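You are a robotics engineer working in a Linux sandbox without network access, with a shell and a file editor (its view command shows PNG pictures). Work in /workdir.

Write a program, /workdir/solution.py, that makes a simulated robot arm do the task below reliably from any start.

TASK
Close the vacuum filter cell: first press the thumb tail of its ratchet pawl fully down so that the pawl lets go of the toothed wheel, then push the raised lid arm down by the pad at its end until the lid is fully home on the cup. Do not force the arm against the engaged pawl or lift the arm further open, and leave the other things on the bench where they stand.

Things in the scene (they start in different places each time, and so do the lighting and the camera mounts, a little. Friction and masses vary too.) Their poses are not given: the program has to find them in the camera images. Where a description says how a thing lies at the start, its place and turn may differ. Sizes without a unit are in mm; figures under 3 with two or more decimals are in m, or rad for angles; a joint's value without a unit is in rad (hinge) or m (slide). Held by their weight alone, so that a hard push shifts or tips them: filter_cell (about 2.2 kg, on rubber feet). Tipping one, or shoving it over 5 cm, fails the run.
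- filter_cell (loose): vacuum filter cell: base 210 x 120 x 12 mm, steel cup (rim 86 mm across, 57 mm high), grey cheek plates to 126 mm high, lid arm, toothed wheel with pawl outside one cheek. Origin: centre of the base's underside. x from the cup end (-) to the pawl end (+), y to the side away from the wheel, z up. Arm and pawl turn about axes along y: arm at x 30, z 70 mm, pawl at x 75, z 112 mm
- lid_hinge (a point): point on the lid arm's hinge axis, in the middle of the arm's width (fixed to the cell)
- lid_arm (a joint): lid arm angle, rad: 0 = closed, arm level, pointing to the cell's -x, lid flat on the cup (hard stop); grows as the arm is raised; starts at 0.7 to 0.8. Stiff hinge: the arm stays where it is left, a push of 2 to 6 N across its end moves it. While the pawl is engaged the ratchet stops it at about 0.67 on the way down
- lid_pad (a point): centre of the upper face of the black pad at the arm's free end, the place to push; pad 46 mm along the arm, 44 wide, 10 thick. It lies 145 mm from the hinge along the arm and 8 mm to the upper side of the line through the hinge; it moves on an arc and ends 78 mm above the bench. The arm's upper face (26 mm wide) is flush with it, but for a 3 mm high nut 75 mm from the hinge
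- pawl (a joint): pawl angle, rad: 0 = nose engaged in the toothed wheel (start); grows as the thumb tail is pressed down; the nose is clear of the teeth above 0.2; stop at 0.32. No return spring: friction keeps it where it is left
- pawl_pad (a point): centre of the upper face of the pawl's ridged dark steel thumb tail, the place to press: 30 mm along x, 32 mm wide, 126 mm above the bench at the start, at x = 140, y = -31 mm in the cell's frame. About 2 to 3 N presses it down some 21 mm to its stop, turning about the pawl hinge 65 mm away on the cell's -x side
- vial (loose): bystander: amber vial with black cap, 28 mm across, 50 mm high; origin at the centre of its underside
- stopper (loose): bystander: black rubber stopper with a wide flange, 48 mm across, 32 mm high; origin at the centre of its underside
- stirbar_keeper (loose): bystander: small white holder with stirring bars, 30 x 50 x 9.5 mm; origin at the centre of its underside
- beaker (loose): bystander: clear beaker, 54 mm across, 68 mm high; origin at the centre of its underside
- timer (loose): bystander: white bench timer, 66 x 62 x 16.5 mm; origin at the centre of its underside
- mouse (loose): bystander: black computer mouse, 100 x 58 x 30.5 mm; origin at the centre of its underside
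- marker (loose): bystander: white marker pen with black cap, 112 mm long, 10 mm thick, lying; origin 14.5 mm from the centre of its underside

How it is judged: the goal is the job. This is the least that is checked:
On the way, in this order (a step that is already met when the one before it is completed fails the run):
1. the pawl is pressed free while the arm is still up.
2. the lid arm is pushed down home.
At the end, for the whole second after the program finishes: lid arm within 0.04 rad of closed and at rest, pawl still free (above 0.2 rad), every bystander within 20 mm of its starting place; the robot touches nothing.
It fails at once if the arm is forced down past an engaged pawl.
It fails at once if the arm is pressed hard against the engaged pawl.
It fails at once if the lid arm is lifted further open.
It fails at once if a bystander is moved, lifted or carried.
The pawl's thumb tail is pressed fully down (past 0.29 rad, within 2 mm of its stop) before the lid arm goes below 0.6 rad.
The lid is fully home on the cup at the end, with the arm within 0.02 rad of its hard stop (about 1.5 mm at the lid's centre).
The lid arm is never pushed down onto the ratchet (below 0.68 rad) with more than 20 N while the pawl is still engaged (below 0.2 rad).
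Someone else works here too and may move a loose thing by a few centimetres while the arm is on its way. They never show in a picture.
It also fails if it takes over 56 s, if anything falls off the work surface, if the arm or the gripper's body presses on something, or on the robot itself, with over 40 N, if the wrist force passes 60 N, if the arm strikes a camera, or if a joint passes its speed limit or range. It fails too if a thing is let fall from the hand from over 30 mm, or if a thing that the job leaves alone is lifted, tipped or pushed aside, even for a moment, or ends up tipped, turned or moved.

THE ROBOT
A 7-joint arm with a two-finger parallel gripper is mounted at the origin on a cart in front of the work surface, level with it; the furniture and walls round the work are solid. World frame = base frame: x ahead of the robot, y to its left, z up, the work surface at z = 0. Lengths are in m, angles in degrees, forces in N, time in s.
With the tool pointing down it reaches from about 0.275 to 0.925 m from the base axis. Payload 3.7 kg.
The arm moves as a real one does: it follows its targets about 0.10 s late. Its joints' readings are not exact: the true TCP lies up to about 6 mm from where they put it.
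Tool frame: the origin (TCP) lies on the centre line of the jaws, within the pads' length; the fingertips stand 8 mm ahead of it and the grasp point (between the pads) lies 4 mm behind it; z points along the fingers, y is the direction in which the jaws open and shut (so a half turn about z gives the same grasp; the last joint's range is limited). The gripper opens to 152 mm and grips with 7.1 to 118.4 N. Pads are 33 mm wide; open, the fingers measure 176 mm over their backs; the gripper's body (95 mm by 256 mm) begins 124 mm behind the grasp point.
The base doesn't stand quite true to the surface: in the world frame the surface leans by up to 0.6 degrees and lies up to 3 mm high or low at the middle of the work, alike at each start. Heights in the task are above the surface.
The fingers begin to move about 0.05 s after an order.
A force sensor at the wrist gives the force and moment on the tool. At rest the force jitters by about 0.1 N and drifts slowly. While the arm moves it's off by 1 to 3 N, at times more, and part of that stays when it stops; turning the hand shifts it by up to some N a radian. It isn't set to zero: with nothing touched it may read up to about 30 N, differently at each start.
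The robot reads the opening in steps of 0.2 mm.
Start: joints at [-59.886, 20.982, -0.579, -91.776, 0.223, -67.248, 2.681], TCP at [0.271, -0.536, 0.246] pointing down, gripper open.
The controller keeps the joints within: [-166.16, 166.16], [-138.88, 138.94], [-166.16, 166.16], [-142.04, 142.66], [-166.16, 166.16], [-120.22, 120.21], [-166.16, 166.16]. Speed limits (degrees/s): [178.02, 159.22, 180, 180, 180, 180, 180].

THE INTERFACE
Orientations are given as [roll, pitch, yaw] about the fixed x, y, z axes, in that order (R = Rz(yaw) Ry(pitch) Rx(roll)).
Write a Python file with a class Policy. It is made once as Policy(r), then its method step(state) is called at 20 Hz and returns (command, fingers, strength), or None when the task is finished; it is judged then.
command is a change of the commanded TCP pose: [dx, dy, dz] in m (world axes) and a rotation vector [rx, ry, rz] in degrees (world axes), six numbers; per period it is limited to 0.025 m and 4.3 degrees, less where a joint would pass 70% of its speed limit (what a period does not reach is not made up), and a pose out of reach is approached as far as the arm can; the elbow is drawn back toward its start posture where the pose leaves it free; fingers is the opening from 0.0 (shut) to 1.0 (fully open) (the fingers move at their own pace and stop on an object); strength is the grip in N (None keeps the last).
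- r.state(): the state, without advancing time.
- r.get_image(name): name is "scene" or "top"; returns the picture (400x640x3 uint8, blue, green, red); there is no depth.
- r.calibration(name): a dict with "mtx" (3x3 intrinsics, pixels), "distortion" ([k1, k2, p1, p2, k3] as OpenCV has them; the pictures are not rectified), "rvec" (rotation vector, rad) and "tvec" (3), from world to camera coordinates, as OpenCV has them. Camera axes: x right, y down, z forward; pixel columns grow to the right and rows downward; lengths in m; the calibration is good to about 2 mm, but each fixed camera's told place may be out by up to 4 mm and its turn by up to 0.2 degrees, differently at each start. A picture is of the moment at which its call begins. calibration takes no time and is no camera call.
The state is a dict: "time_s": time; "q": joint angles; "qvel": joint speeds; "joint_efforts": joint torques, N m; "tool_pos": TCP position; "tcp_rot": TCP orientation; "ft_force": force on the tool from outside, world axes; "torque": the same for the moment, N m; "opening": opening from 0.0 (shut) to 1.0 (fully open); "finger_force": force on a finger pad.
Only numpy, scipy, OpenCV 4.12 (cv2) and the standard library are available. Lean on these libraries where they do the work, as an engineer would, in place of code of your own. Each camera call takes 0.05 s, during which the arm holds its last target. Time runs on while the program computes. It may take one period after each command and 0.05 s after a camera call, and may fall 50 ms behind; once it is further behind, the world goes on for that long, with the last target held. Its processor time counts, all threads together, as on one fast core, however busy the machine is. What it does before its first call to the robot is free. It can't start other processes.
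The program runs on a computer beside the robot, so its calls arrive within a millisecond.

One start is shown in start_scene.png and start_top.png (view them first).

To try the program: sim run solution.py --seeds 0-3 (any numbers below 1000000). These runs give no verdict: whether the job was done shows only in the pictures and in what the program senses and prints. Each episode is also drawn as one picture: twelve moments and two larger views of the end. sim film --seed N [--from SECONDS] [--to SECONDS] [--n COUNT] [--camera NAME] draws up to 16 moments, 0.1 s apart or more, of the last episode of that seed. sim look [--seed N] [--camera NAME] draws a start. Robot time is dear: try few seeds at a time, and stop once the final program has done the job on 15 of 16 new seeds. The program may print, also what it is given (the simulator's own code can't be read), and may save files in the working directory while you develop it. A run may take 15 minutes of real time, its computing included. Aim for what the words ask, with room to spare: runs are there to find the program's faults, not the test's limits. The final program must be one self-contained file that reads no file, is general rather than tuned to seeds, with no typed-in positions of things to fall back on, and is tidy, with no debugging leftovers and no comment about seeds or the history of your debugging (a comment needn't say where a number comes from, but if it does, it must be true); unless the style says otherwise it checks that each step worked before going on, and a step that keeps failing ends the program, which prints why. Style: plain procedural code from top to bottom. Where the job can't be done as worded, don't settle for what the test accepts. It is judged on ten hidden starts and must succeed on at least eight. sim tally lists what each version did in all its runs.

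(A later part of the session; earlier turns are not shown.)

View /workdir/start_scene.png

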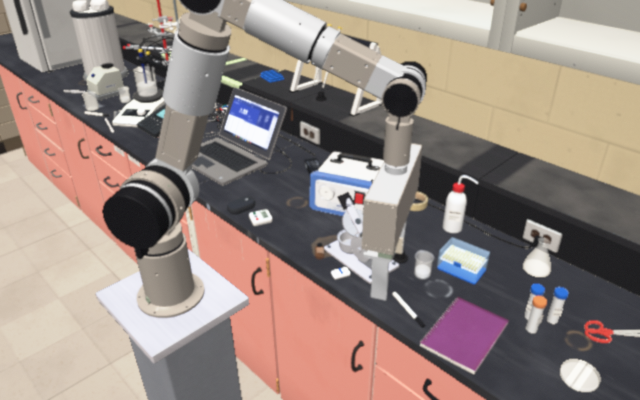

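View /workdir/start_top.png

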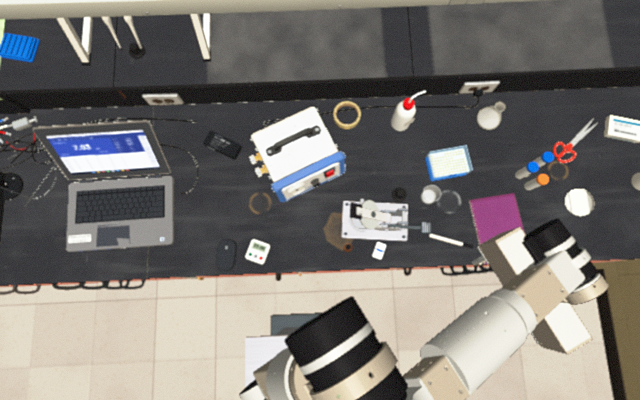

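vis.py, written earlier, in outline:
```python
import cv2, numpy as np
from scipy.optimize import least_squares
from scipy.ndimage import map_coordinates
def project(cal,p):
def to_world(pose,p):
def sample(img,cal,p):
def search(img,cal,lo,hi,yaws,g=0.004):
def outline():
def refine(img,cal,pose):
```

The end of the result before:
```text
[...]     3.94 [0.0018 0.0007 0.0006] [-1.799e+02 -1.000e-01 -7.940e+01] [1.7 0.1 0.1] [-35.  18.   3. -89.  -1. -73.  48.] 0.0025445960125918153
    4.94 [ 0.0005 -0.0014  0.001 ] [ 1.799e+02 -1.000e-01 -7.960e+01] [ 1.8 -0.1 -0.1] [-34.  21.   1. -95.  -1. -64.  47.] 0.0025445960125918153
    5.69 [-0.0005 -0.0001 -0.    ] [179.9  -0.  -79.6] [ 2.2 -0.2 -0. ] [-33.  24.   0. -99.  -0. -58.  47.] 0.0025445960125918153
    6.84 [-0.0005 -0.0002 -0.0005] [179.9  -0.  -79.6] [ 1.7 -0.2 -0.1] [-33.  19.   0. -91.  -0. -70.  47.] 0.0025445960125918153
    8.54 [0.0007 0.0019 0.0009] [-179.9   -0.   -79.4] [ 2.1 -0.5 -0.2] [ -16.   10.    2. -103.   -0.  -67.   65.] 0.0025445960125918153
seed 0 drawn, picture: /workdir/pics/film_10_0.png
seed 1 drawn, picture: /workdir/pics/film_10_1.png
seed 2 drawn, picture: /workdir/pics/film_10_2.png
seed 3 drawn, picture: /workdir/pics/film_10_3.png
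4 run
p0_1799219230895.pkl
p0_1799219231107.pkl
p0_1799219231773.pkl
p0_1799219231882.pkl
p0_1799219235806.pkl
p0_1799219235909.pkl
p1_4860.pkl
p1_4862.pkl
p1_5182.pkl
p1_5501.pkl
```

```bash
cd /workdir; cat > /tmp/c.py <<'E'
import pickle,glob,cv2,numpy as np
for cam,k,(x0,y0) in (('top',2,(290,130)),('scene',3,(280,160))):
    rows=[]
    for f in sorted(glob.glob('data/p1_*')):
        p,cal,log=pickle.load(open(f,'rb'))
        rows.append(np.hstack([cv2.resize(l[k][y0:y0+140,x0:x0+160],None,fx=2,fy=2,interpolation=cv2.INTER_CUBIC) for l in log if l[0]!='up']))
    cv2.imwrite(f'/tmp/m_{cam}.png',np.vstack(rows))
E
python3 /tmp/c.py
```

View /tmp/m_top.png

View /tmp/m_scene.png

View /workdir/pics/film_10_0.png

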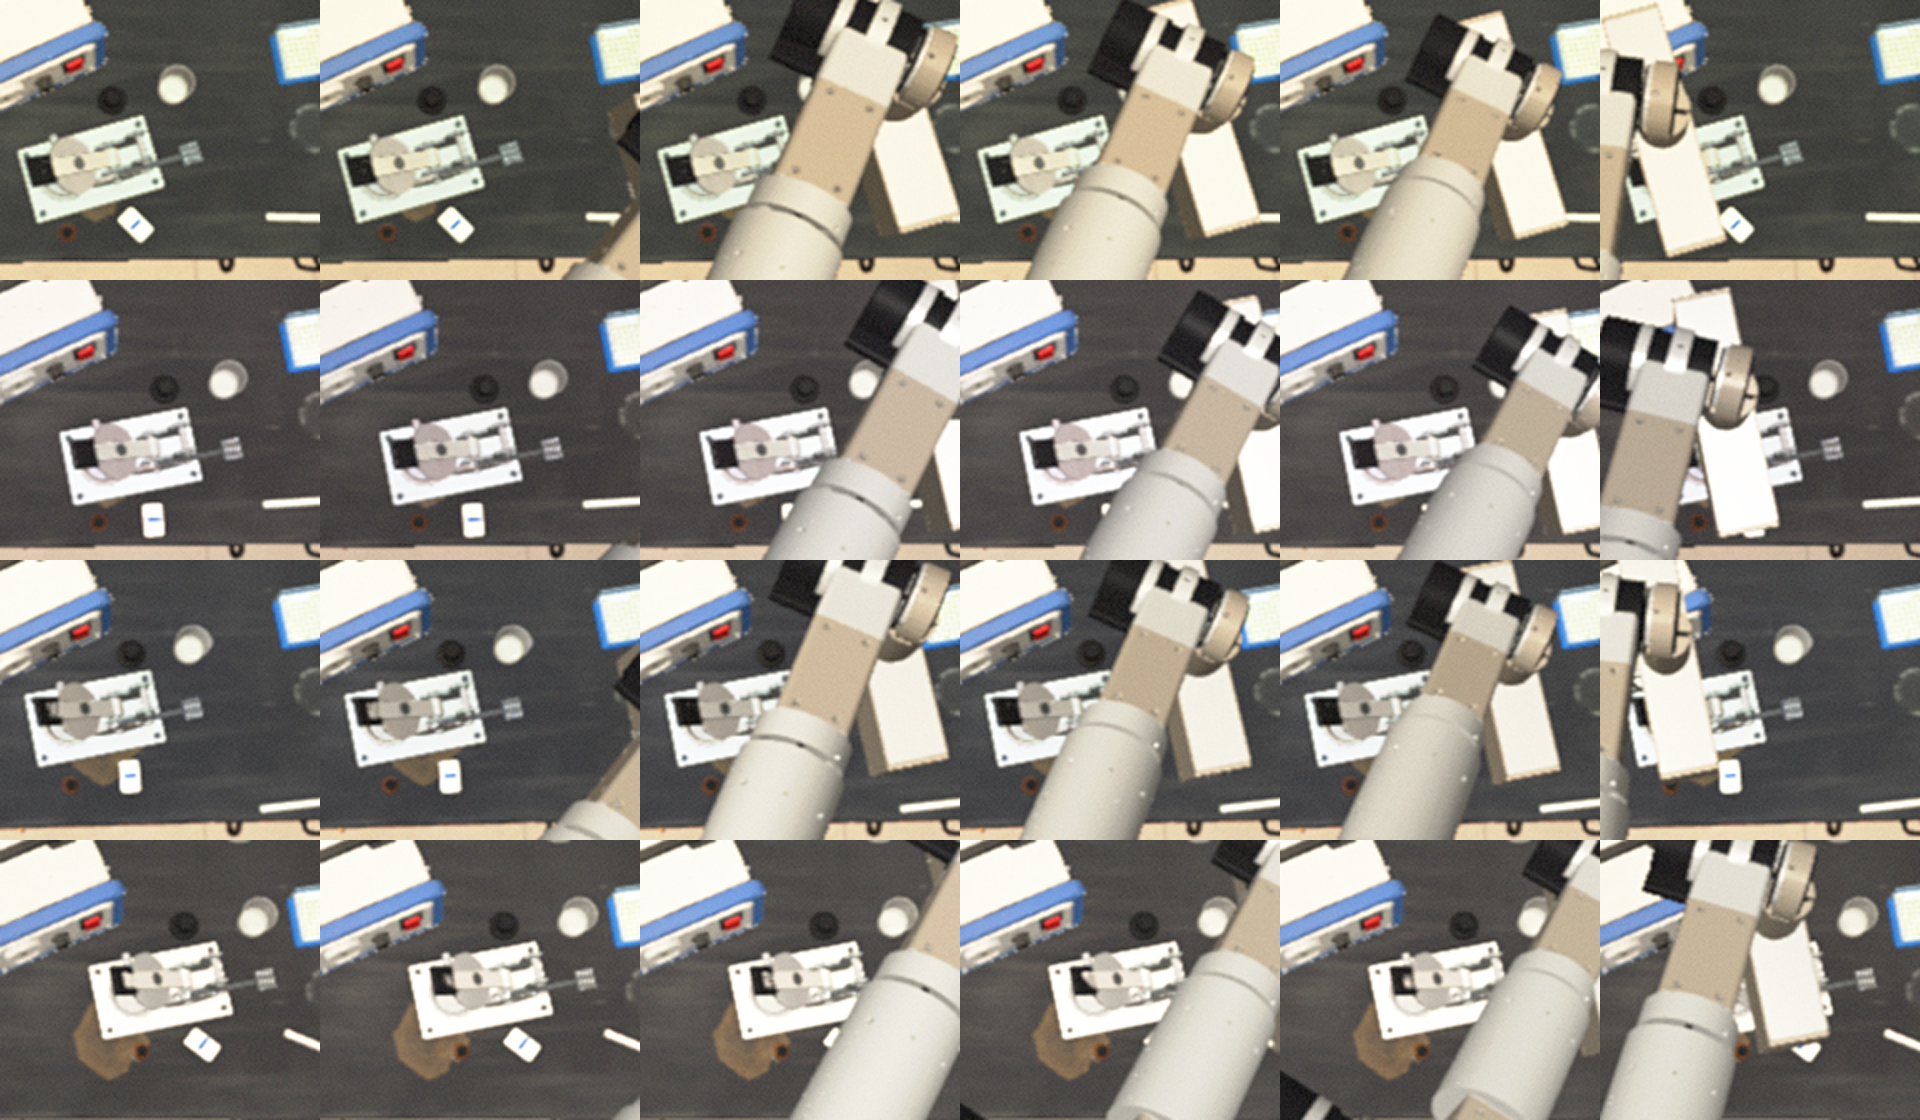

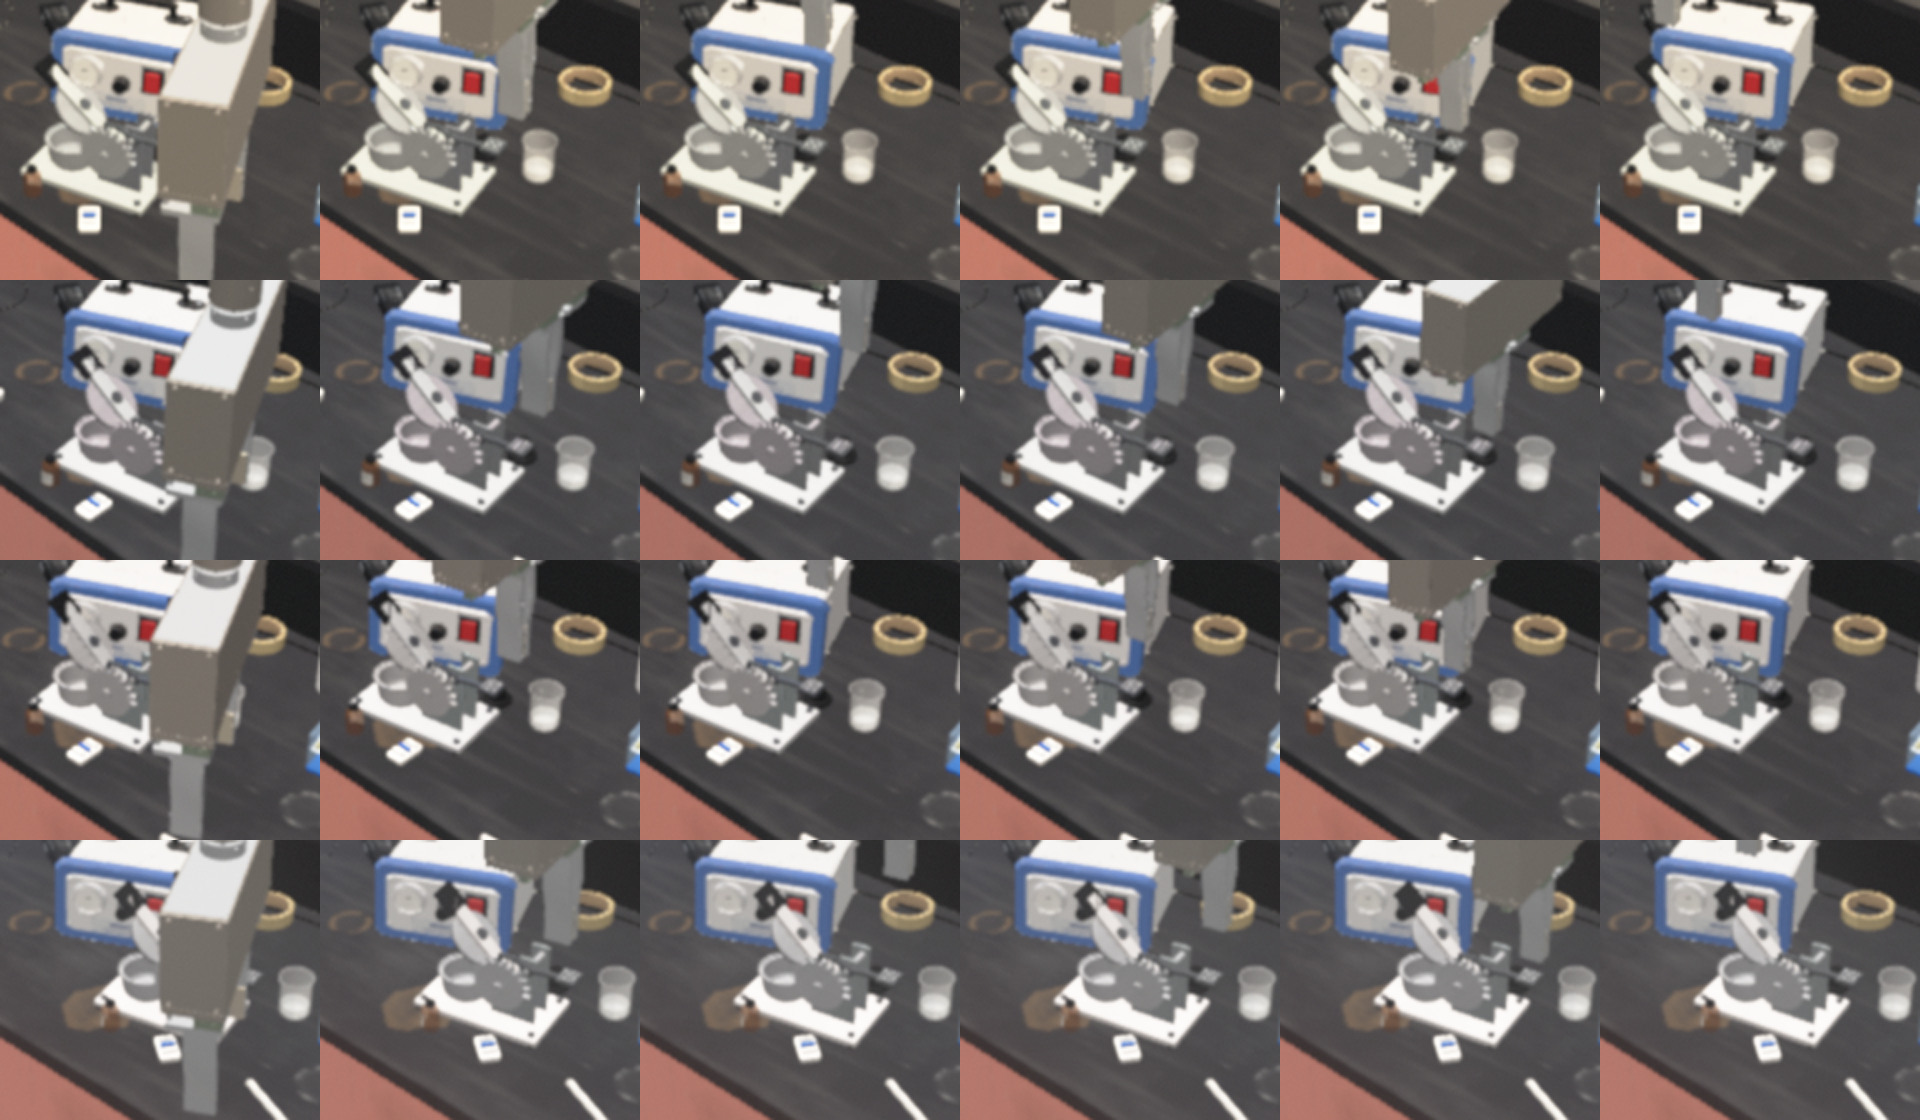

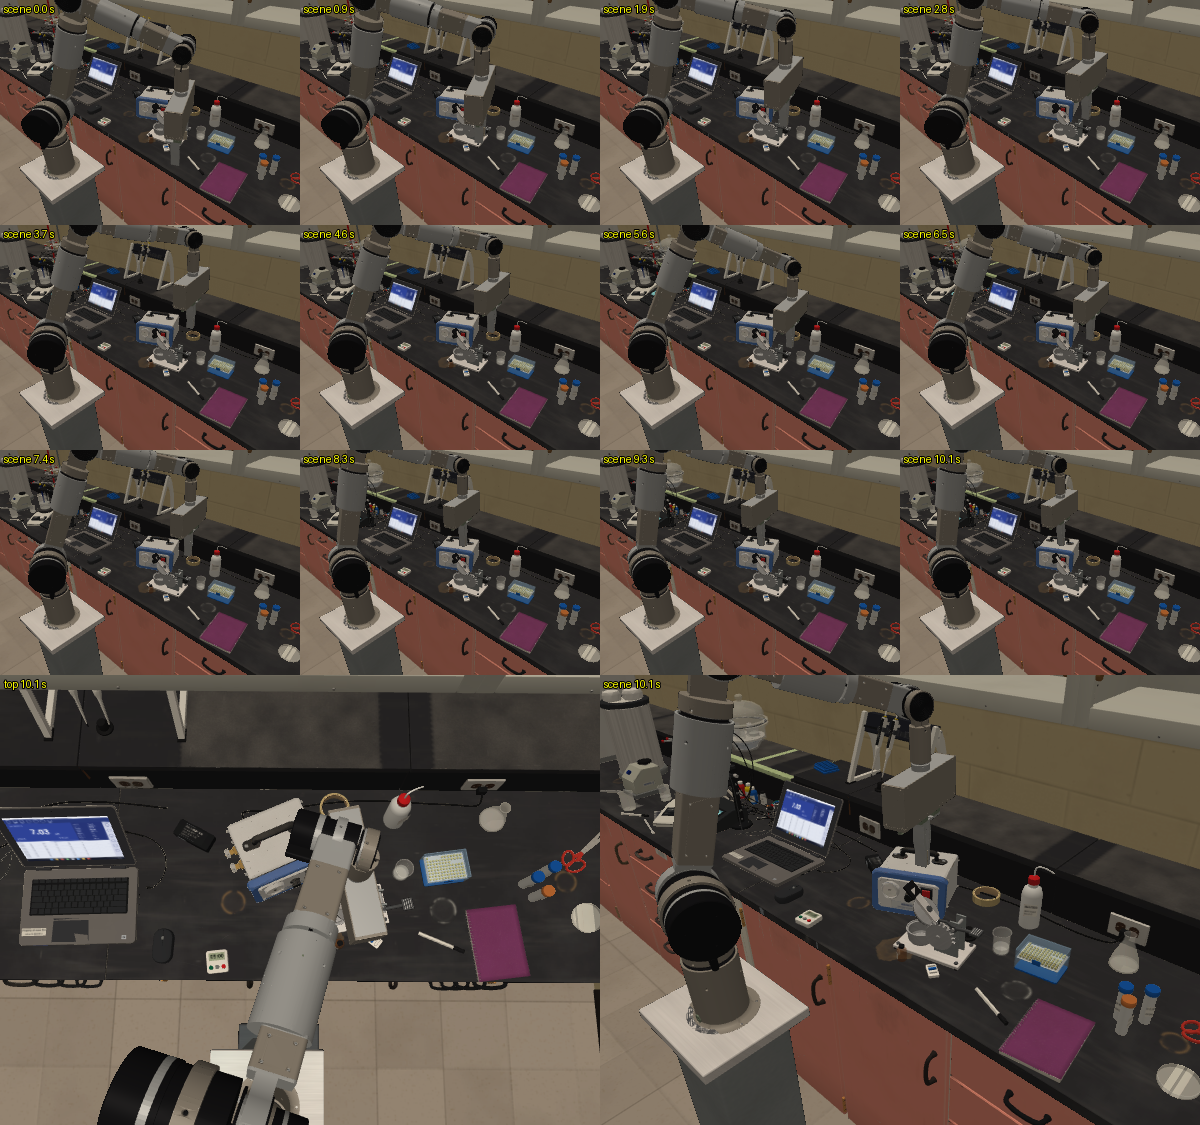

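```bash
cd /workdir; cat > /tmp/d.py <<'E'
import pickle,cv2,numpy as np
p,cal,log=pickle.load(open('data/p1_5501.pkl','rb'))
l=log[4]
a=cv2.resize(l[2][90:230,230:370],None,fx=6,fy=6,interpolation=cv2.INTER_CUBIC)
b=cv2.resize(l[3][130:270,290:430],None,fx=6,fy=6,interpolation=cv2.INTER_CUBIC)
cv2.imwrite('/tmp/m.png',np.hstack([a,b]))
E
python3 /tmp/d.py
```

View /tmp/m.png

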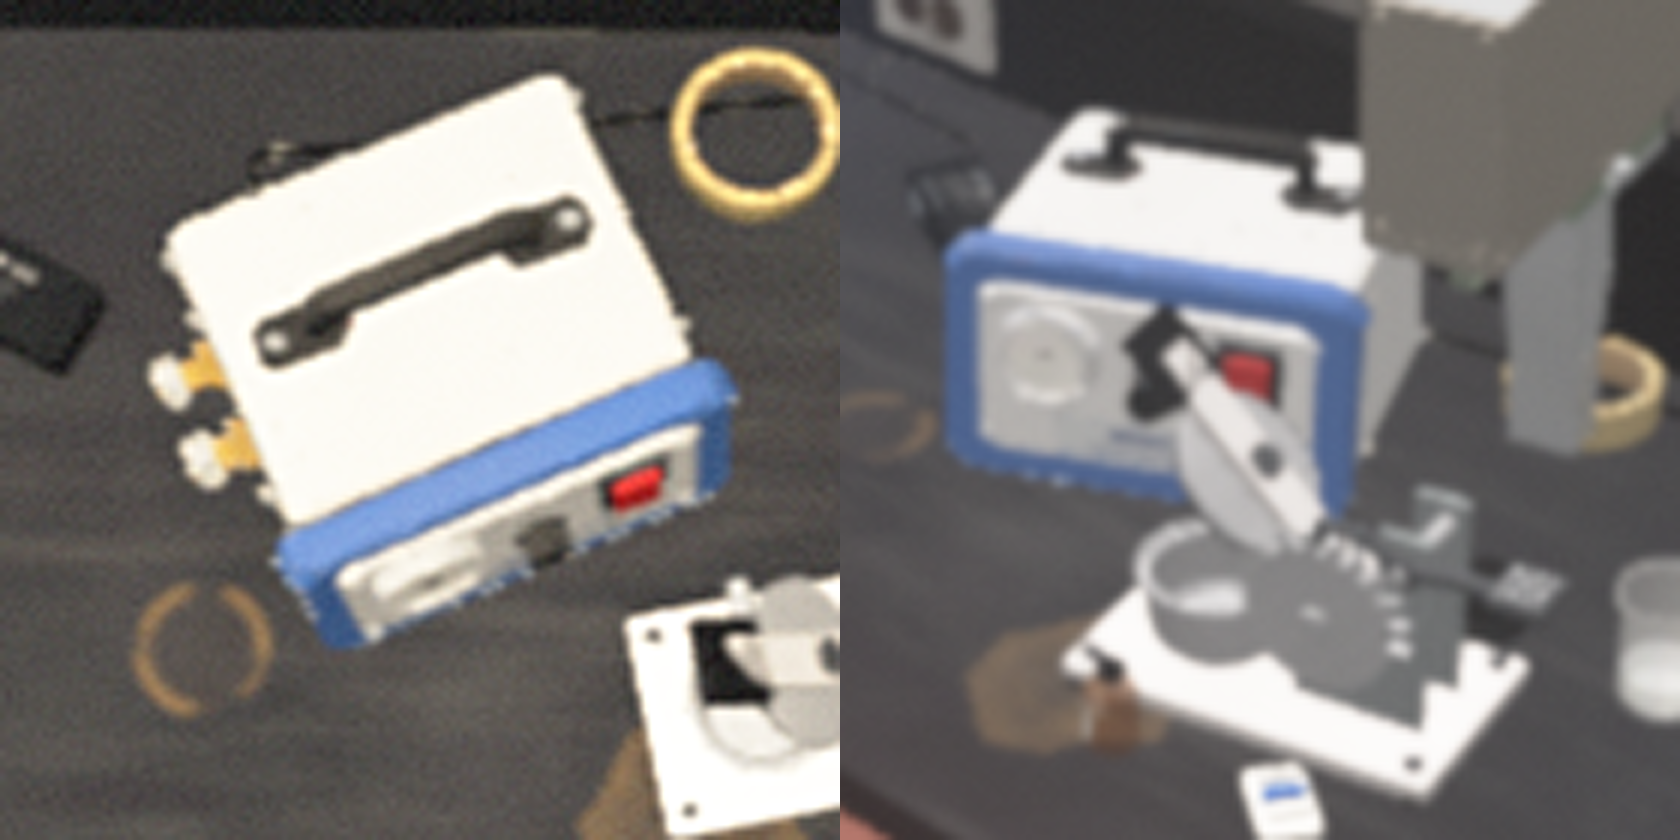

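```bash
cd /workdir; cat > /tmp/e.py <<'E'
import sys;sys.path.insert(0,'/workdir')
from vis import *
import pickle,glob
p,cal,log=pickle.load(open('data/p1_5501.pkl','rb'))
def tri(a,b):
    a=(np.array(a)+.5)/6-.5+[230,90];b=(np.array(b)-[840,0]+.5)/6-.5+[290,130]
    o=least_squares(lambda x:np.r_[project(cal['top'],x)-a,project(cal['scene'],x)-b],[.6,0,.1]);return np.round(o.x,4),np.round(o.fun,1)
print('handle',tri((420,262),(1212,132)));print('frame R',tri((712,375),(1352,295)));print('frame L',tri((295,540),(965,243)))
print('screw',tri((688,810),(1085,660)))
for f in sorted(glob.glob('data/p1_*')):
    p,cal,log=pickle.load(open(f,'rb'))
    print(f)
    for l in log:
        s=l[0].ljust(6)
        for n,k in (('top',2),('scene',3)):
            g=l[k].astype('f4').mean(2)
            try:
                b=max(search(g,cal[n],p[:2]-0.2,p[:2]+0.2,p[2]+np.radians(np.arange(-24,25,4))))
                q,r,N,E,fr=refine(g,cal[n],np.array(b[1:]))
                s+=' | %s %.2f %s %.2f'%(n,b[0],np.round((q-p)*[1e3,1e3,57.3],1),fr)
            except Exception as e: s+=' fail'
        print(s)
E
python3 /tmp/e.py 2>&1 | grep -v Warn
```

```text
handle (array([ 0.7363, -0.0165,  0.1745]), array([ 0. , -0.1, -0.1,  0. ]))
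frame R (array([ 0.688 , -0.16  ,  0.1434]), array([-0.1,  0.2,  0.2, -0.1]))
frame L (array([0.6032, 0.0469, 0.1378]), array([-0.5,  0.6,  0.9, -0.2]))
screw (array([ 0.4838, -0.1521,  0.0125]), array([-0.6,  0.7,  0.8, -0.2]))
data/p1_4860.pkl
start  | top 0.80 [ 0.  -0.1 -0. ] 0.98 | scene 0.42 [134.6  93.9 -14.2] 0.05
up     | top 0.80 [ 0.1 -0.   0. ] 0.98 | scene 0.42 [ 6.5 -4.7 -0.1] 0.44
half   | top 0.81 [ 0.1 -0.  -0. ] 0.97 | scene 0.46 [139.3  92.9 -12.5] 0.05
high   | top 0.58 [0.1 0.6 0.2] 0.70 | scene 0.46 [142.5  93.1 -11.5] 0.06
mid    | top 0.57 [0.1 0.7 0.2] 0.69 | scene 0.46 [144.   92.8 -12.8] 0.05
low    | top 0.56 [0.2 0.6 0.2] 0.68 | scene 0.46 [141.6  92.4 -13.5] 0.05
lid    | top 0.47 [141.1  97.1 -19.8] 0.08 | scene 0.46 [140.5  93.2 -13. ] 0.05
data/p1_4862.pkl
start  | top 0.79 [ 0. -0.  0.] 0.96 | scene 0.38 [-0.4  5.7  0.1] 0.41
up     | top 0.79 [-0. -0. -0.] 0.96 | scene 0.47 [0.1 3.5 0.2] 0.52
half   | top 0.81 [0.  0.  0.1] 0.94 | scene 0.49 [0.1 3.3 0. ] 0.51
high   | top 0.65 [0.1 0.5 0.3] 0.80 | scene 0.49 [0.2 3.3 0.1] 0.52
mid    | top 0.62 [0.2 0.8 0.4] 0.72 | scene 0.49 [0.2 3.3 0.2] 0.50
low    | top 0.61 [0.2 0.7 0.3] 0.73 | scene 0.49 [0.1 3.4 0.1] 0.51
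lid    | top 0.41 [-138.1   91.8  -12. ] 0.00 | scene 0.49 [ 0.2  3.3 -0.1] 0.52
data/p1_5182.pkl
start  | top 0.74 [ 0.  0. -0.] 0.84 | scene 0.34 [135.8 100.6 -10.8] 0.05
up     | top 0.75 [ 0.  -0.3 -0. ] 0.89 | scene 0.43 [-3.6  5.  -0.2] 0.50
half   | top 0.75 [ 0.1 -0.2 -0. ] 0.90 | scene 0.43 [-3.6  5.1 -0.3] 0.49
high   | top 0.54 [149.5  90.2  -9.4] 0.12 | scene 0.43 [-3.7  5.1 -0.2] 0.49
mid    | top 0.54 [146.6  90.7 -11.2] 0.10 | scene 0.43 [-3.6  5.1 -0.3] 0.50
low    | top 0.55 [146.   90.9 -11.6] 0.09 | scene 0.43 [-3.6  4.9 -0.1] 0.48
lid    | top 0.47 [ 0.3 -1.2 -0.1] 0.55 | scene 0.43 [-3.6  5.  -0.3] 0.51
data/p1_5501.pkl
start  | top 0.70 [ 0.1 -0.1 -0. ] 0.73 | scene 0.36 [130.3 103.  -29.4] 0.11
up     | top 0.70 [ 0.1 -0.2  0. ] 0.74 | scene 0.40 [-0.9 -2.1 -0.2] 0.45
half   | top 0.68 [-0.2 -0.1  0.1] 0.62 | scene 0.40 [-0.9 -1.9 -0.1] 0.46
high   | top 0.57 [0.7 0.4 0.8] 0.57 | scene 0.40 [-1.  -1.9 -0.2] 0.47
mid    | top 0.57 [0.8 0.5 0.7] 0.62 | scene 0.40 [-1.  -2.  -0.2] 0.45
low    | top 0.56 [1.  0.4 0.7] 0.59 | scene 0.40 [-1.  -2.  -0.2] 0.47
lid    | top 0.44 [145.7  84.   -7.4] 0.09 | scene 0.39 [-1.  -2.  -0.2] 0.47
```

```bash
cd /workdir; cat > solution.py <<'E'
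"""Close the vacuum filter cell: press the pawl's tail to its stop, then push the lid arm home.

The cell is located by fitting the outline of its white base plate to the camera pictures.
Both presses are made with the shut fingertips and end on the wrist force.
Lengths are in m, angles in rad, forces in N. A pose is (x, y, yaw) on the bench.
"""
import cv2
import numpy as np
from scipy.optimize import least_squares
from scipy.spatial.transform import Rotation

# The cell, in its own frame.
PLATE_HALF = np.array([0.105, 0.060])
PLATE_TOP = 0.012
LID_HINGE = np.array([0.030, 0.0, 0.070])
LID_START_ANGLE = 0.75
LID_PAD_RADIUS = 0.145
LID_PAD_RISE = 0.008
LID_HOME_HEIGHT = 0.078
PAWL_PAD = np.array([0.140, -0.031, 0.126])
PAWL_STROKE = 0.021

# The robot.
PERIOD = 0.05
REACH = 0.925
TIP_AHEAD = 0.008
TIP_HALF_WIDTH = 0.015
GRIP = 40.0

# Vision.
GRID = 0.004
PLATE_REACH = 0.140
EDGE_BAND = 0.012
MIN_SUPPORT = {"top": 0.45, "scene": 0.30}
TRACK_RANGE = 0.08
TRACK_TURN = np.radians(32)
YAW_STEP = np.radians(4)
MOVED = 0.004

# Motion. Heights are those of the fingertips.
TRAVEL_HEIGHT = 0.27
TRAVEL_SPEED = 0.20
TURN_SPEED = np.radians(45)
PUSH_SPEED = 0.016
CREEP_SPEED = 0.005
HEIGHT_SLACK = 0.012
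BUMP_FORCE = 15.0
PAWL_STOP_FORCE = 8.0
LID_STOP_FORCE = 12.0
TRIES = 3


class Failure(Exception):
    """The job cannot go on; the message says why."""


# ---------------------------------------------------------------- geometry

def to_world(pose, points):
    """World coordinates of points given in the cell's frame."""
    turn = Rotation.from_euler("z", pose[2]).as_matrix()
    return np.asarray(points, float) @ turn.T + [pose[0], pose[1], 0.0]


def on_lid_arm(angle, radius, across=0.0):
    """A point of the lid arm's upper face, in the cell's frame."""
    c, s = np.cos(angle), np.sin(angle)
    return LID_HINGE + [LID_PAD_RISE * s - radius * c, across, LID_PAD_RISE * c + radius * s]


def tip_on_lid(angle):
    """Fingertip centre that puts the tip's leading edge on the pad and, once level, all of it."""
    return on_lid_arm(angle, LID_PAD_RADIUS + TIP_HALF_WIDTH / 2) + [TIP_HALF_WIDTH, 0.0, 0.0]


# ---------------------------------------------------------------- vision

def take_view(r, camera):
    """A grey picture and its calibration."""
    return r.get_image(camera).astype(np.float32).mean(axis=2), r.calibration(camera)


def brightness(view, points):
    """The picture's values at a rows x columns x 3 array of world points."""
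    grey, cal = view
    pixels = cv2.projectPoints(points.reshape(-1, 3), cal["rvec"], cal["tvec"],
                               cal["mtx"], cal["distortion"])[0]
    pixels = pixels.reshape(*points.shape[:2], 2).astype(np.float32)
    return cv2.remap(grey, pixels, None, cv2.INTER_LINEAR)


def plate_template(yaw):
    """Plan view of the plate's border: positive just inside it, negative just outside."""
    axis = np.arange(-PLATE_REACH, PLATE_REACH + GRID / 2, GRID)
    x, y = np.meshgrid(axis, axis, indexing="ij")
    c, s = np.cos(yaw), np.sin(yaw)
    beyond = np.maximum(abs(c * x + s * y) - PLATE_HALF[0], abs(c * y - s * x) - PLATE_HALF[1])
    inside = (beyond < 0) & (beyond > -EDGE_BAND)
    outside = (beyond >= 0) & (beyond < EDGE_BAND)
    return (inside / inside.sum() - outside / outside.sum()).astype(np.float32)


def plate_candidates(view, low, high, yaws):
    """The few poses with centres between low and high that look most like a bright plate."""
    xs, ys = (np.arange(a - PLATE_REACH, b + PLATE_REACH, GRID) for a, b in zip(low, high))
    x, y = np.meshgrid(xs, ys, indexing="ij")
    plan = brightness(view, np.dstack([x, y, np.full_like(x, PLATE_TOP)]))
    bright = cv2.threshold(plan.astype(np.uint8), 0, 1, cv2.THRESH_OTSU)[1].astype(np.float32)
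    scores = np.array([cv2.matchTemplate(bright, plate_template(yaw), cv2.TM_CCORR) for yaw in yaws])
    best = scores.max(axis=0)
    peaks = np.argwhere(best == cv2.dilate(best, np.ones((9, 9), np.uint8)))
    peaks = peaks[np.argsort(-best[tuple(peaks.T)])[:5]]
    return [np.array([xs[i] + PLATE_REACH, ys[j] + PLATE_REACH, yaws[scores[:, i, j].argmax()]])
            for i, j in peaks]


def plate_outline():
    """Points round the plate's upper face and their outward normals, in the cell's frame."""
    points, normals = [], []
    for normal in np.array([[1.0, 0, 0], [-1.0, 0, 0], [0, 1.0, 0], [0, -1.0, 0]]):
        along = np.cross([0, 0, 1.0], normal)
        half_length = PLATE_HALF @ abs(along[:2]) - 0.005
        for t in np.arange(-half_length, half_length + 1e-6, 0.005):
            points.append(np.r_[PLATE_HALF * normal[:2], PLATE_TOP] + t * along)
            normals.append(normal)
    return np.array(points), np.array(normals)


def outline_gaps(fit, edges, points, normals):
    """How far the seen edges lie outside the outline. fit is a pose and the plate's glare width."""
    outward = to_world([0.0, 0.0, fit[2]], normals)
    return ((edges - to_world(fit, points)) * outward).sum(axis=1) - fit[3]


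def fit_plate(view, pose):
    """Refine a pose on the plate's edges. Returns the share of the outline seen, and the pose."""
    points, normals = plate_outline()
    fit = np.r_[pose, 0.0]
    for span in (0.011, 0.008):
        offsets = np.arange(-span, span + 1e-6, 0.0005)
        profiles = brightness(view, to_world(fit, points[:, None] + offsets[:, None] * normals[:, None]))
        profiles = cv2.GaussianBlur(profiles, (0, 1), 2.5)
        steepest = np.gradient(profiles, axis=1).argmin(axis=1)
        seen = (profiles[:, 0] > 1.6 * profiles[:, -1]) & (steepest > 1) & (steepest < len(offsets) - 2)
        if seen.sum() < 20:
            return 0.0, pose
        edges = to_world(fit, points + offsets[steepest, None] * normals)
        matches = (edges[seen], points[seen], normals[seen])
        fit = least_squares(outline_gaps, fit, args=matches, loss="cauchy", f_scale=0.001, x_scale="jac",
                            bounds=([-np.inf] * 3 + [-0.001], [np.inf] * 3 + [0.003])).x
    good = abs(outline_gaps(fit, *matches)) < 0.002
    # Without both a long and a short side the plate could slide along itself.
    if abs(normals[seen][good, :2]).sum(axis=0).min() < 8:
        return 0.0, pose
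    return good.sum() / len(points), fit[:3]


def search_plate(view, low, high, yaws):
    """The best supported plate within the given ranges, as (support, pose)."""
    fits = [fit_plate(view, pose) for pose in plate_candidates(view, low, high, yaws)]
    return max(fits, key=lambda fit: fit[0])


def end_contrast(view, pose):
    """Large when the steel pawl tail and the black lid pad show where this pose puts them."""
    tail = [PAWL_PAD + [x, y, 0.0] for x in (-0.008, 0.0, 0.008) for y in (-0.008, 0.0, 0.008)]
    pad = [on_lid_arm(LID_START_ANGLE, LID_PAD_RADIUS + along, across)
           for along in (-0.005, 0.005, 0.012) for across in (-0.017, 0.017)]
    tail, pad = (np.median(brightness(view, to_world(pose, [spots]))) for spots in (tail, pad))
    return (tail + 1) / (pad + 1)


def find_cell(r):
    """Search the top picture for the cell over all of the bench within reach."""
    for _ in range(TRIES):
        view = take_view(r, "top")
        support, pose = search_plate(view, (0.2, -REACH), (REACH, REACH), np.arange(0, np.pi, YAW_STEP))
        if support >= MIN_SUPPORT["top"]:
            pose = max(pose, pose - [0.0, 0.0, np.pi], key=lambda p: end_contrast(view, p))
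            return {"pose": pose, "scene_bias": np.zeros(3)}
    raise Failure("the filter cell was not found in the top picture")


def track_cell(r, cell):
    """Update the cell's pose from fresh pictures. Returns whether a camera saw it.

    The top camera is the more exact. The scene camera stands in when the arm hides the cell
    from above, corrected by how the two differed when both last saw it.
    """
    centre, yaw = cell["pose"][:2], cell["pose"][2]
    yaws = yaw + np.arange(-TRACK_TURN, TRACK_TURN + 1e-6, YAW_STEP)
    seen = {}
    for camera, view in [(camera, take_view(r, camera)) for camera in MIN_SUPPORT]:
        support, pose = search_plate(view, centre - TRACK_RANGE, centre + TRACK_RANGE, yaws)
        if support >= MIN_SUPPORT[camera]:
            seen[camera] = pose
    if "top" in seen:
        cell["pose"] = seen["top"]
        if "scene" in seen:
            cell["scene_bias"] = seen["top"] - seen["scene"]
    elif "scene" in seen:
        cell["pose"] = seen["scene"] + cell["scene_bias"]
    return bool(seen)


# ---------------------------------------------------------------- motion

def order(shift=(0.0, 0.0, 0.0), turn=(0.0, 0.0, 0.0)):
    """One period's command, with the fingers shut."""
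    return np.r_[shift, np.degrees(turn)], 0.0, GRIP


def tip_position(r):
    return r.state()["tool_pos"] - [0.0, 0.0, TIP_AHEAD]


def rest(r, periods=5):
    """Hold still. Returns the mean wrist force over the last three periods."""
    forces = []
    for _ in range(periods):
        yield order()
        forces.append(r.state()["ft_force"])
    return np.mean(forces[-3:], axis=0)


def move(r, goal, yaw=None, guarded=True):
    """Take the fingertips straight to goal; given a yaw, point down and line up with it."""
    state = r.state()
    shift = goal - tip_position(r)
    turn = np.zeros(3)
    if yaw is not None:
        now = Rotation.from_euler("xyz", state["tcp_rot"], degrees=True)
        turn = min(((Rotation.from_euler("xyz", [np.pi, 0.0, yaw + flip]) * now.inv()).as_rotvec()
                    for flip in (0.0, np.pi)), key=np.linalg.norm)
    duration = 1.5 * max(np.linalg.norm(shift) / TRAVEL_SPEED, np.linalg.norm(turn) / TURN_SPEED, 0.3)
    phase = np.linspace(0.0, 1.0, int(duration / PERIOD) + 1)
    for share in np.diff(phase ** 2 * (3 - 2 * phase)):
        yield order(share * shift, share * turn)
        if guarded and np.linalg.norm(r.state()["ft_force"] - state["ft_force"]) > BUMP_FORCE:
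            raise Failure("the hand bumped into something on its way")
    yield from rest(r)


def rise(r):
    """Lift the fingertips straight up, clear of the cell."""
    x, y, z = tip_position(r)
    if z < TRAVEL_HEIGHT - 0.01:
        yield from move(r, np.array([x, y, TRAVEL_HEIGHT]), guarded=False)


def hover(r, cell, point, lookout):
    """Bring the fingertips to a point in the cell's frame, following the cell if it is moved."""
    for _ in range(TRIES + 1):
        goal = to_world(cell["pose"], point)
        yield from rise(r)
        yield from move(r, np.r_[goal[:2], TRAVEL_HEIGHT], cell["pose"][2])
        for height in (TRAVEL_HEIGHT, goal[2]):
            if height < TRAVEL_HEIGHT:
                yield from move(r, goal)
            if not track_cell(r, cell):
                yield from rise(r)
                yield from move(r, lookout)
                if not track_cell(r, cell):
                    raise Failure("the filter cell is no longer seen near where it stood")
                break
            if np.linalg.norm(to_world(cell["pose"], point) - goal) > MOVED:
                print("The cell is not where it was last seen; following it.")
                break
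        else:
            return
    raise Failure("the filter cell does not stay in one place")


def push(r, path, stop_height, stop_force):
    """Follow a falling path until a hard stop is felt, creeping near the expected height.

    Returns the height at which the force held at rest, or None if the path ended first.
    """
    free = yield from rest(r)
    lengths = np.r_[0.0, np.cumsum(np.linalg.norm(np.diff(path, axis=0), axis=1))]
    target, done = path[0], 0.0
    while done < lengths[-1]:
        done += PERIOD * (PUSH_SPEED if target[2] > stop_height + HEIGHT_SLACK else CREEP_SPEED)
        following = np.array([np.interp(done, lengths, column) for column in path.T])
        yield order(following - target)
        target = following
        if np.linalg.norm(r.state()["ft_force"] - free) > stop_force:
            held = yield from rest(r, 8)
            if np.linalg.norm(held - free) > stop_force:
                return tip_position(r)[2]
    return None


def stopped_at(name, height, expected):
    """Report how a push ended. Returns whether it met a stop at the expected height."""
    if height is None:
        print(f"{name}: no stop was felt.")
        return False
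    print(f"{name}: stop felt at {1000 * height:.1f} mm, expected at {1000 * expected:.0f} mm.")
    return abs(height - expected) < HEIGHT_SLACK


# ---------------------------------------------------------------- the job

def press_pawl(r, cell, lookout):
    """Press the thumb tail straight down. Returns whether it reached its stop."""
    stop_height = PAWL_PAD[2] - PAWL_STROKE
    # The tail tilts away from its hinge, so the tip bears with its edge on the hinge's side.
    above = PAWL_PAD + [TIP_HALF_WIDTH / 2, 0.0, 0.025]
    below = np.r_[above[:2], stop_height - HEIGHT_SLACK - 0.005]
    yield from hover(r, cell, above, lookout)
    height = yield from push(r, to_world(cell["pose"], [above, below]), stop_height, PAWL_STOP_FORCE)
    yield from rise(r)
    return stopped_at("Pawl", height, stop_height)


def close_lid(r, cell, lookout):
    """Push the pad along its arc, from above any start to past home. Returns whether it got home."""
    arc = np.array([tip_on_lid(angle) for angle in np.linspace(0.98, -0.12, 56)])
    yield from hover(r, cell, arc[0], lookout)
    height = yield from push(r, to_world(cell["pose"], arc), LID_HOME_HEIGHT, LID_STOP_FORCE)
    yield from rise(r)
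    return stopped_at("Lid", height, LID_HOME_HEIGHT)


def job(r):
    cell = find_cell(r)
    lookout = np.r_[tip_position(r)[:2], TRAVEL_HEIGHT + 0.03]
    yield from move(r, lookout)
    track_cell(r, cell)
    for _ in range(TRIES):
        if not (yield from press_pawl(r, cell, lookout)):
            trouble = "the pawl could not be pressed to its stop"
        elif not (yield from close_lid(r, cell, lookout)):
            trouble = "the lid could not be pushed home"
        else:
            print("The pawl is free and the lid is home.")
            return
    raise Failure(trouble)


class Policy:
    def __init__(self, r):
        self.commands = job(r)

    def step(self, state):
        try:
            return next(self.commands, None)
        except Failure as reason:
            print(f"Giving up: {reason}.")
            return None
E
cat > /tmp/f.py <<'E'
import sys;sys.path.insert(0,'/workdir')
from solution import *
import pickle,glob,time
G=lambda im:im.astype('f4').mean(2)
D=[pickle.load(open(f,'rb')) for f in sorted(glob.glob('data/p0_*'))]
items=[(d['top'][0],d['top'][1][0]) for d in D]+[(D[0]['top'][0],cv2.imread(f'pics/look_{i}.png')) for i in range(5,21)]
for cal,im in items:
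    v=(G(im),cal);t=time.process_time()
    F=sorted([fit_plate(v,p) for p in plate_candidates(v,(0.2,-REACH),(REACH,REACH),np.arange(0,np.pi,YAW_STEP))],key=lambda f:-f[0])
    p=F[0][1]
    print(np.round([f[0] for f in F],2),np.round(p,3),'dir %.2f vs %.2f'%(end_contrast(v,p-[0,0,np.pi]),end_contrast(v,p)),'t %.2f'%(time.process_time()-t))
rng=np.random.default_rng(0)
for f in sorted(glob.glob('data/p1_*')):
    p,cal,log=pickle.load(open(f,'rb'))
    print(f)
    for l in log:
        s=l[0].ljust(6)
        for n,k in (('top',2),('scene',3)):
            c=p+rng.uniform(-1,1,3)*[.05,.05,.3];t=time.process_time()
            fr,q=search_plate((G(l[k]),cal[n]),c[:2]-TRACK_RANGE,c[:2]+TRACK_RANGE,c[2]+np.arange(-TRACK_TURN,TRACK_TURN+1e-6,YAW_STEP))
            s+=' | %s %.2f %s t%.2f'%(n,fr,np.round((q-p)*[1e3,1e3,57.3],1),time.process_time()-t)
        print(s)
E
python3 /tmp/f.py
```

```text
[0.97 0.39 0.33 0.   0.  ] [ 0.486 -0.198  1.753] dir 3.78 vs 0.39 t 0.29
[0.97 0.48 0.   0.   0.  ] [ 0.486 -0.143  1.83 ] dir 3.85 vs 0.35 t 0.29
[0.92 0.5  0.   0.   0.  ] [ 0.519 -0.142  1.74 ] dir 5.76 vs 0.35 t 0.26
[0.91 0.47 0.   0.   0.  ] [ 0.551 -0.236  1.77 ] dir 3.10 vs 0.84 t 0.27
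[0.95 0.   0.   0.   0.  ] [ 0.496 -0.223  1.889] dir 3.33 vs 0.53 t 0.25
[0.97 0.36 0.   0.   0.  ] [ 0.498 -0.193  1.577] dir 3.56 vs 0.34 t 0.25
[0.96 0.   0.   0.   0.  ] [ 0.471 -0.186  1.594] dir 1.69 vs 0.39 t 0.26
[0.95 0.66 0.41 0.   0.  ] [ 0.484 -0.218  1.895] dir 1.55 vs 0.48 t 0.25
[0.91 0.4  0.   0.   0.  ] [ 0.56  -0.201  1.915] dir 1.84 vs 0.62 t 0.28
[0.94 0.66 0.   0.   0.  ] [ 0.541 -0.233  1.835] dir 2.86 vs 0.49 t 0.26
[0.92 0.23 0.   0.   0.  ] [ 0.521 -0.216  1.851] dir 1.41 vs 0.52 t 0.25
[0.95 0.45 0.42 0.   0.  ] [ 0.477 -0.284  2.202] dir 1.30 vs 0.92 t 0.25
[0.92 0.35 0.   0.   0.  ] [ 0.532 -0.154  1.751] dir 2.10 vs 0.42 t 0.26
[0.87 0.   0.   0.   0.  ] [ 0.501 -0.216  1.519] dir 1.31 vs 0.43 t 0.27
[0.88 0.   0.   0.   0.  ] [ 0.494 -0.15   1.45 ] dir 1.48 vs 0.34 t 0.26
[0.96 0.19 0.   0.   0.  ] [ 0.502 -0.161  1.601] dir 3.03 vs 0.39 t 0.30
[0.95 0.37 0.   0.   0.  ] [ 0.449 -0.244  1.769] dir 0.71 vs 0.49 t 0.24
[0.9 0.  0.  0.  0. ] [ 0.534 -0.185  1.989] dir 0.86 vs 0.52 t 0.27
[0.96 0.66 0.49 0.   0.  ] [ 0.491 -0.224  1.963] dir 1.44 vs 0.54 t 0.28
[0.96 0.   0.   0.   0.  ] [ 0.495 -0.174  1.95 ] dir 2.41 vs 0.43 t 0.28
[0.93 0.55 0.46 0.   0.  ] [ 0.482 -0.19   1.575] dir 1.19 vs 0.40 t 0.27
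[0.91 0.3  0.   0.   0.  ] [ 0.494 -0.119  1.782] dir 1.51 vs 0.38 t 0.27
data/p1_4860.pkl
start  | top 0.97 [ 0.1 -0.1 -0. ] t0.11 | scene 0.42 [ 8.4 -1.3 -0.1] t0.13
up     | top 0.97 [ 0.2 -0.2  0. ] t0.09 | scene 0.58 [ 8.3 -1.4 -0.3] t0.14
half   | top 0.97 [ 0.2 -0.1 -0. ] t0.07 | scene 0.58 [ 8.2 -1.5 -0.3] t0.13
high   | top 0.71 [0.1 0.2 0. ] t0.11 | scene 0.56 [ 8.2 -1.6 -0.3] t0.14
mid    | top 0.68 [0.  0.1 0. ] t0.10 | scene 0.59 [ 8.2 -1.5 -0.3] t0.10
low    | top 0.68 [0.1 0.2 0. ] t0.12 | scene 0.59 [ 8.3 -1.5 -0.4] t0.13
lid    | top 0.55 [ 0.2 -0.3 -0.1] t0.10 | scene 0.57 [ 8.1 -1.6 -0.3] t0.12
data/p1_4862.pkl
start  | top 0.97 [ 0.1 -0.2  0. ] t0.11 | scene 0.45 [1.  4.9 0.2] t0.13
up     | top 0.97 [ 0.1 -0.1  0. ] t0.09 | scene 0.65 [1.2 4.8 0.1] t0.12
half   | top 0.97 [ 0.1 -0.1  0. ] t0.09 | scene 0.62 [1.2 4.7 0.1] t0.13
high   | top 0.84 [ 0. -0.  0.] t0.12 | scene 0.63 [1.3 4.7 0.1] t0.12
mid    | top 0.79 [-0.  -0.1 -0. ] t0.07 | scene 0.63 [ 1.1  4.7 -0.1] t0.12
low    | top 0.78 [ 0. -0. -0.] t0.06 | scene 0.62 [1.3 4.7 0. ] t0.13
lid    | top 0.42 [ 0.3 -0.8  0.1] t0.13 | scene 0.63 [ 1.2  4.7 -0. ] t0.12
data/p1_5182.pkl
start  | top 0.92 [ 0.3 -0.4 -0.1] t0.11 | scene 0.42 [-1.9  7.5 -0.3] t0.09
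up     | top 0.92 [ 0.3 -0.4 -0.1] t0.11 | scene 0.60 [-1.8  7.4 -0.3] t0.08
half   | top 0.93 [ 0.3 -0.4 -0.1] t0.10 | scene 0.48 [-1.7  7.2 -0.6] t0.11
high   | top 0.60 [ 0.2  0.2 -0.1] t0.10 | scene 0.61 [-1.7  7.5 -0.2] t0.13
mid    | top 0.59 [ 0.1  0.2 -0.1] t0.07 | scene 0.60 [-1.8  7.5 -0.3] t0.11
low    | top 0.59 [ 0.1  0.2 -0.1] t0.09 | scene 0.60 [-1.8  7.4 -0.3] t0.16
lid    | top 0.61 [ 0.4 -0.5 -0.2] t0.11 | scene 0.61 [-1.9  7.5 -0.3] t0.13
data/p1_5501.pkl
start  | top 0.91 [ 1.  -1.  -0.1] t0.11 | scene 0.27 [1.4 1.3 0.2] t0.14
up     | top 0.91 [ 1.  -1.  -0.1] t0.11 | scene 0.54 [ 1.3  1.1 -0.4] t0.13
half   | top 0.91 [ 0.9 -1.  -0.1] t0.13 | scene 0.59 [ 1.1  1.  -0.6] t0.13
high   | top 0.79 [ 0.9 -1.  -0.1] t0.05 | scene 0.59 [ 1.2  1.  -0.5] t0.13
mid    | top 0.77 [ 0.9 -0.9 -0.1] t0.10 | scene 0.59 [ 1.1  1.  -0.5] t0.12
low    | top 0.75 [ 0.9 -0.8 -0.1] t0.12 | scene 0.59 [ 1.2  1.1 -0.5] t0.11
lid    | top 0.23 [-30.   -8.8  -0.6] t0.11 | scene 0.59 [ 1.1  1.  -0.5] t0.11
```

```bash
cd /workdir; cat > /tmp/g.py <<'E'
import sys;sys.path.insert(0,'/workdir')
from solution import *
import pickle,glob,time
G=lambda im:im.astype('f4').mean(2)
D=[pickle.load(open(f,'rb')) for f in sorted(glob.glob('data/p0_*'))]
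items=[(d['top'][0],d['top'][1][0]) for d in D]+[(D[0]['top'][0],cv2.imread(f'pics/look_{i}.png')) for i in range(5,21)]
sp=np.linspace(-1,1,7)
tail=[[PAWL_PAD+[.01*x,.01*y,0] for x in sp] for y in sp]
pad=[[on_lid_arm(.75,.145+.02*x,.02*y) for x in sp] for y in sp]
for cal,im in items:
    v=(G(im),cal)
    s,p=search_plate(v,(0.2,-REACH),(REACH,REACH),np.arange(0,np.pi,YAW_STEP))
    o=[]
    for q in (p-[0,0,np.pi],p):
        a=np.median(brightness(v,to_world(q,np.array(tail).reshape(1,-1,3))));b=np.percentile(brightness(v,to_world(q,np.array(pad).reshape(1,-1,3))),20)
        o.append('%4.0f %4.0f  %.2f'%(a,b,a/b))
    print(' | '.join(o))
E
python3 /tmp/g.py
```

```text
 150   36  4.20 |   79  105  0.75
 151   35  4.26 |   73  113  0.64
 155   32  4.90 |   78  128  0.61
 151   39  3.84 |   84   72  1.17
 126   38  3.35 |   65   58  1.12
 128   35  3.63 |   73  119  0.61
 125   34  3.72 |   73  114  0.64
 125   36  3.46 |   66   58  1.13
 141   61  2.29 |   89   73  1.21
 124   37  3.37 |   63   61  1.02
 132   35  3.79 |   70   60  1.18
 139   34  4.10 |   87   62  1.41
 144   59  2.43 |   84   97  0.87
 146   33  4.39 |   83   87  0.95
 126   33  3.86 |   67  146  0.46
 165   56  2.93 |   82  166  0.49
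 127   39  3.21 |   80   64  1.26
 126   65  1.94 |   79   68  1.17
 139   42  3.35 |   71   64  1.10
 135   60  2.26 |   81  113  0.72
 184   37  5.00 |   85  113  0.76
 140   55  2.53 |   76  162  0.47
```

```bash
cd /workdir; python3 - <<'E'
s=open('solution.py').read()
a=s.index('def end_contrast');b=s.index('def find_cell')
s=s[:a]+'''def end_contrast(view, pose):
    """Large when, where this pose puts them, the pawl's tail stands out and the lid's pad is dark."""
    square = [(x, y) for x in np.linspace(-1, 1, 7) for y in np.linspace(-1, 1, 7)]
    tail = [PAWL_PAD + [0.010 * x, 0.010 * y, 0.0] for x, y in square]
    round_tail = [PAWL_PAD + [0.028 * x, 0.028 * y, 0.0] for x, y in square if max(abs(x), abs(y)) == 1]
    pad = [on_lid_arm(LID_START_ANGLE, LID_PAD_RADIUS + 0.020 * x, 0.020 * y) for x, y in square]
    tail, round_tail, pad = (1 + brightness(view, to_world(pose, [spots])) for spots in (tail, round_tail, pad))
    return np.median(tail) / np.median(round_tail) / np.percentile(pad, 20)


'''+s[b:]
s=s.replace('MIN_SUPPORT = {"top": 0.45, "scene": 0.30}','FIND_SUPPORT = 0.70\nTRACK_SUPPORT = {"top": 0.55, "scene": 0.35}')
s=s.replace('support >= MIN_SUPPORT["top"]','support >= FIND_SUPPORT').replace('MIN_SUPPORT','TRACK_SUPPORT')
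open('solution.py','w').write(s)
E
sed -i "s/'dir %.2f vs %.2f'%(end_contrast(v,p-\[0,0,np.pi\]),end_contrast(v,p))/'ratio %.2f'%(end_contrast(v,p-[0,0,np.pi])\/end_contrast(v,p))/" /tmp/f.py; python3 /tmp/f.py | head -22 | awk '{print $(NF-2)}' | xargs
cat > /tmp/hook.py <<'E'


import pickle, time
_Base = Policy
_track = track_cell
LOG = {'s': [], 'looks': []}
_take = take_view
def take_view(r, camera):
    v = _take(r, camera); LOG['looks'].append((r.state()['time_s'], camera, v[0].astype('u1'), v[1])); return v
def track_cell(r, cell):
    ok = _track(r, cell)
    print('  look t=%.1f' % r.state()['time_s'], ok, np.round(cell['pose'] * [1e3, 1e3, 57.3], 1), np.round(cell['scene_bias'] * [1e3, 1e3, 57.3], 1))
    LOG['pose'] = cell['pose']
    return ok
class Policy(_Base):
    def step(self, st):
        c = super().step(st)
        LOG['s'].append(np.r_[st['time_s'], st['tool_pos'], st['ft_force'], st['torque'], c[0][:3] if c else np.zeros(3)])
        if c is None:
            pickle.dump(LOG, open('data/r_%d_%d.pkl' % (LOG['pose'][0] * 1e3, -LOG['pose'][1] * 1e3), 'wb'))
        return c
E
cat solution.py /tmp/hook.py > dev.py; sim run dev.py --seeds 0-1
```

```text
6.57 6.77 8.47 3.73 3.39 6.88 6.73 3.35 2.24 3.82 3.72 3.58 3.43 5.15 10.18 6.74 3.04 1.98 3.37 3.50 7.52 6.19
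seed 0: ran (29.19 s, 0.74 s of it while the program computed)
  peaks (forces smoothed over 0.04 s; joint_speed as a share of its limit): {'wrist_N': 15.0, 'joint_speed': 0.16}
  printed:
      look t=1.1 True [ 551.1 -235.9  -78.6] [-0.4 -2.1  0.3]
      look t=4.0 True [ 551.1 -235.8  -78.6] [-0.2 -2.   0.4]
      look t=5.2 True [ 551.1 -235.9  -78.6] [-0.2 -1.9  0.5]
    Pawl: stop felt at 105.9 mm, expected at 105 mm.
      look t=13.6 True [ 551.1 -235.8  -78.7] [-0.2 -1.9  0.5]
      look t=14.5 True [ 551.1 -235.8  -78.6] [-0.2 -1.9  0.5]
    Lid: stop felt at 78.3 mm, expected at 78 mm.
    The pawl is free and the lid is home.
seed 1: ran (28.52 s, 0.92 s of it while the program computed)
  peaks (forces smoothed over 0.04 s; joint_speed as a share of its limit): {'wrist_N': 17.82, 'joint_speed': 0.16}
  printed:
      look t=1.2 True [ 486.2 -142.7  -75.1] [-8.2  1.4  0.4]
      look t=4.1 True [ 486.2 -142.6  -75.2] [-8.2  1.5  0.3]
      look t=5.4 True [ 486.1 -142.6  -75.2] [-8.4  1.5  0.3]
    Pawl: stop felt at 109.2 mm, expected at 105 mm.
      look t=13.1 True [ 486.1 -142.5  -75. ] [-8.4  1.5  0.3]
      look t=14.2 True [ 486.2 -142.4  -75. ] [-8.4  1.5  0.3]
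    Lid: stop felt at 79.4 mm, expected at 78 mm.
    The pawl is free and the lid is home.
seed 0 drawn, picture: /workdir/pics/film_12_0.png
seed 1 drawn, picture: /workdir/pics/film_12_1.png
2 run
```

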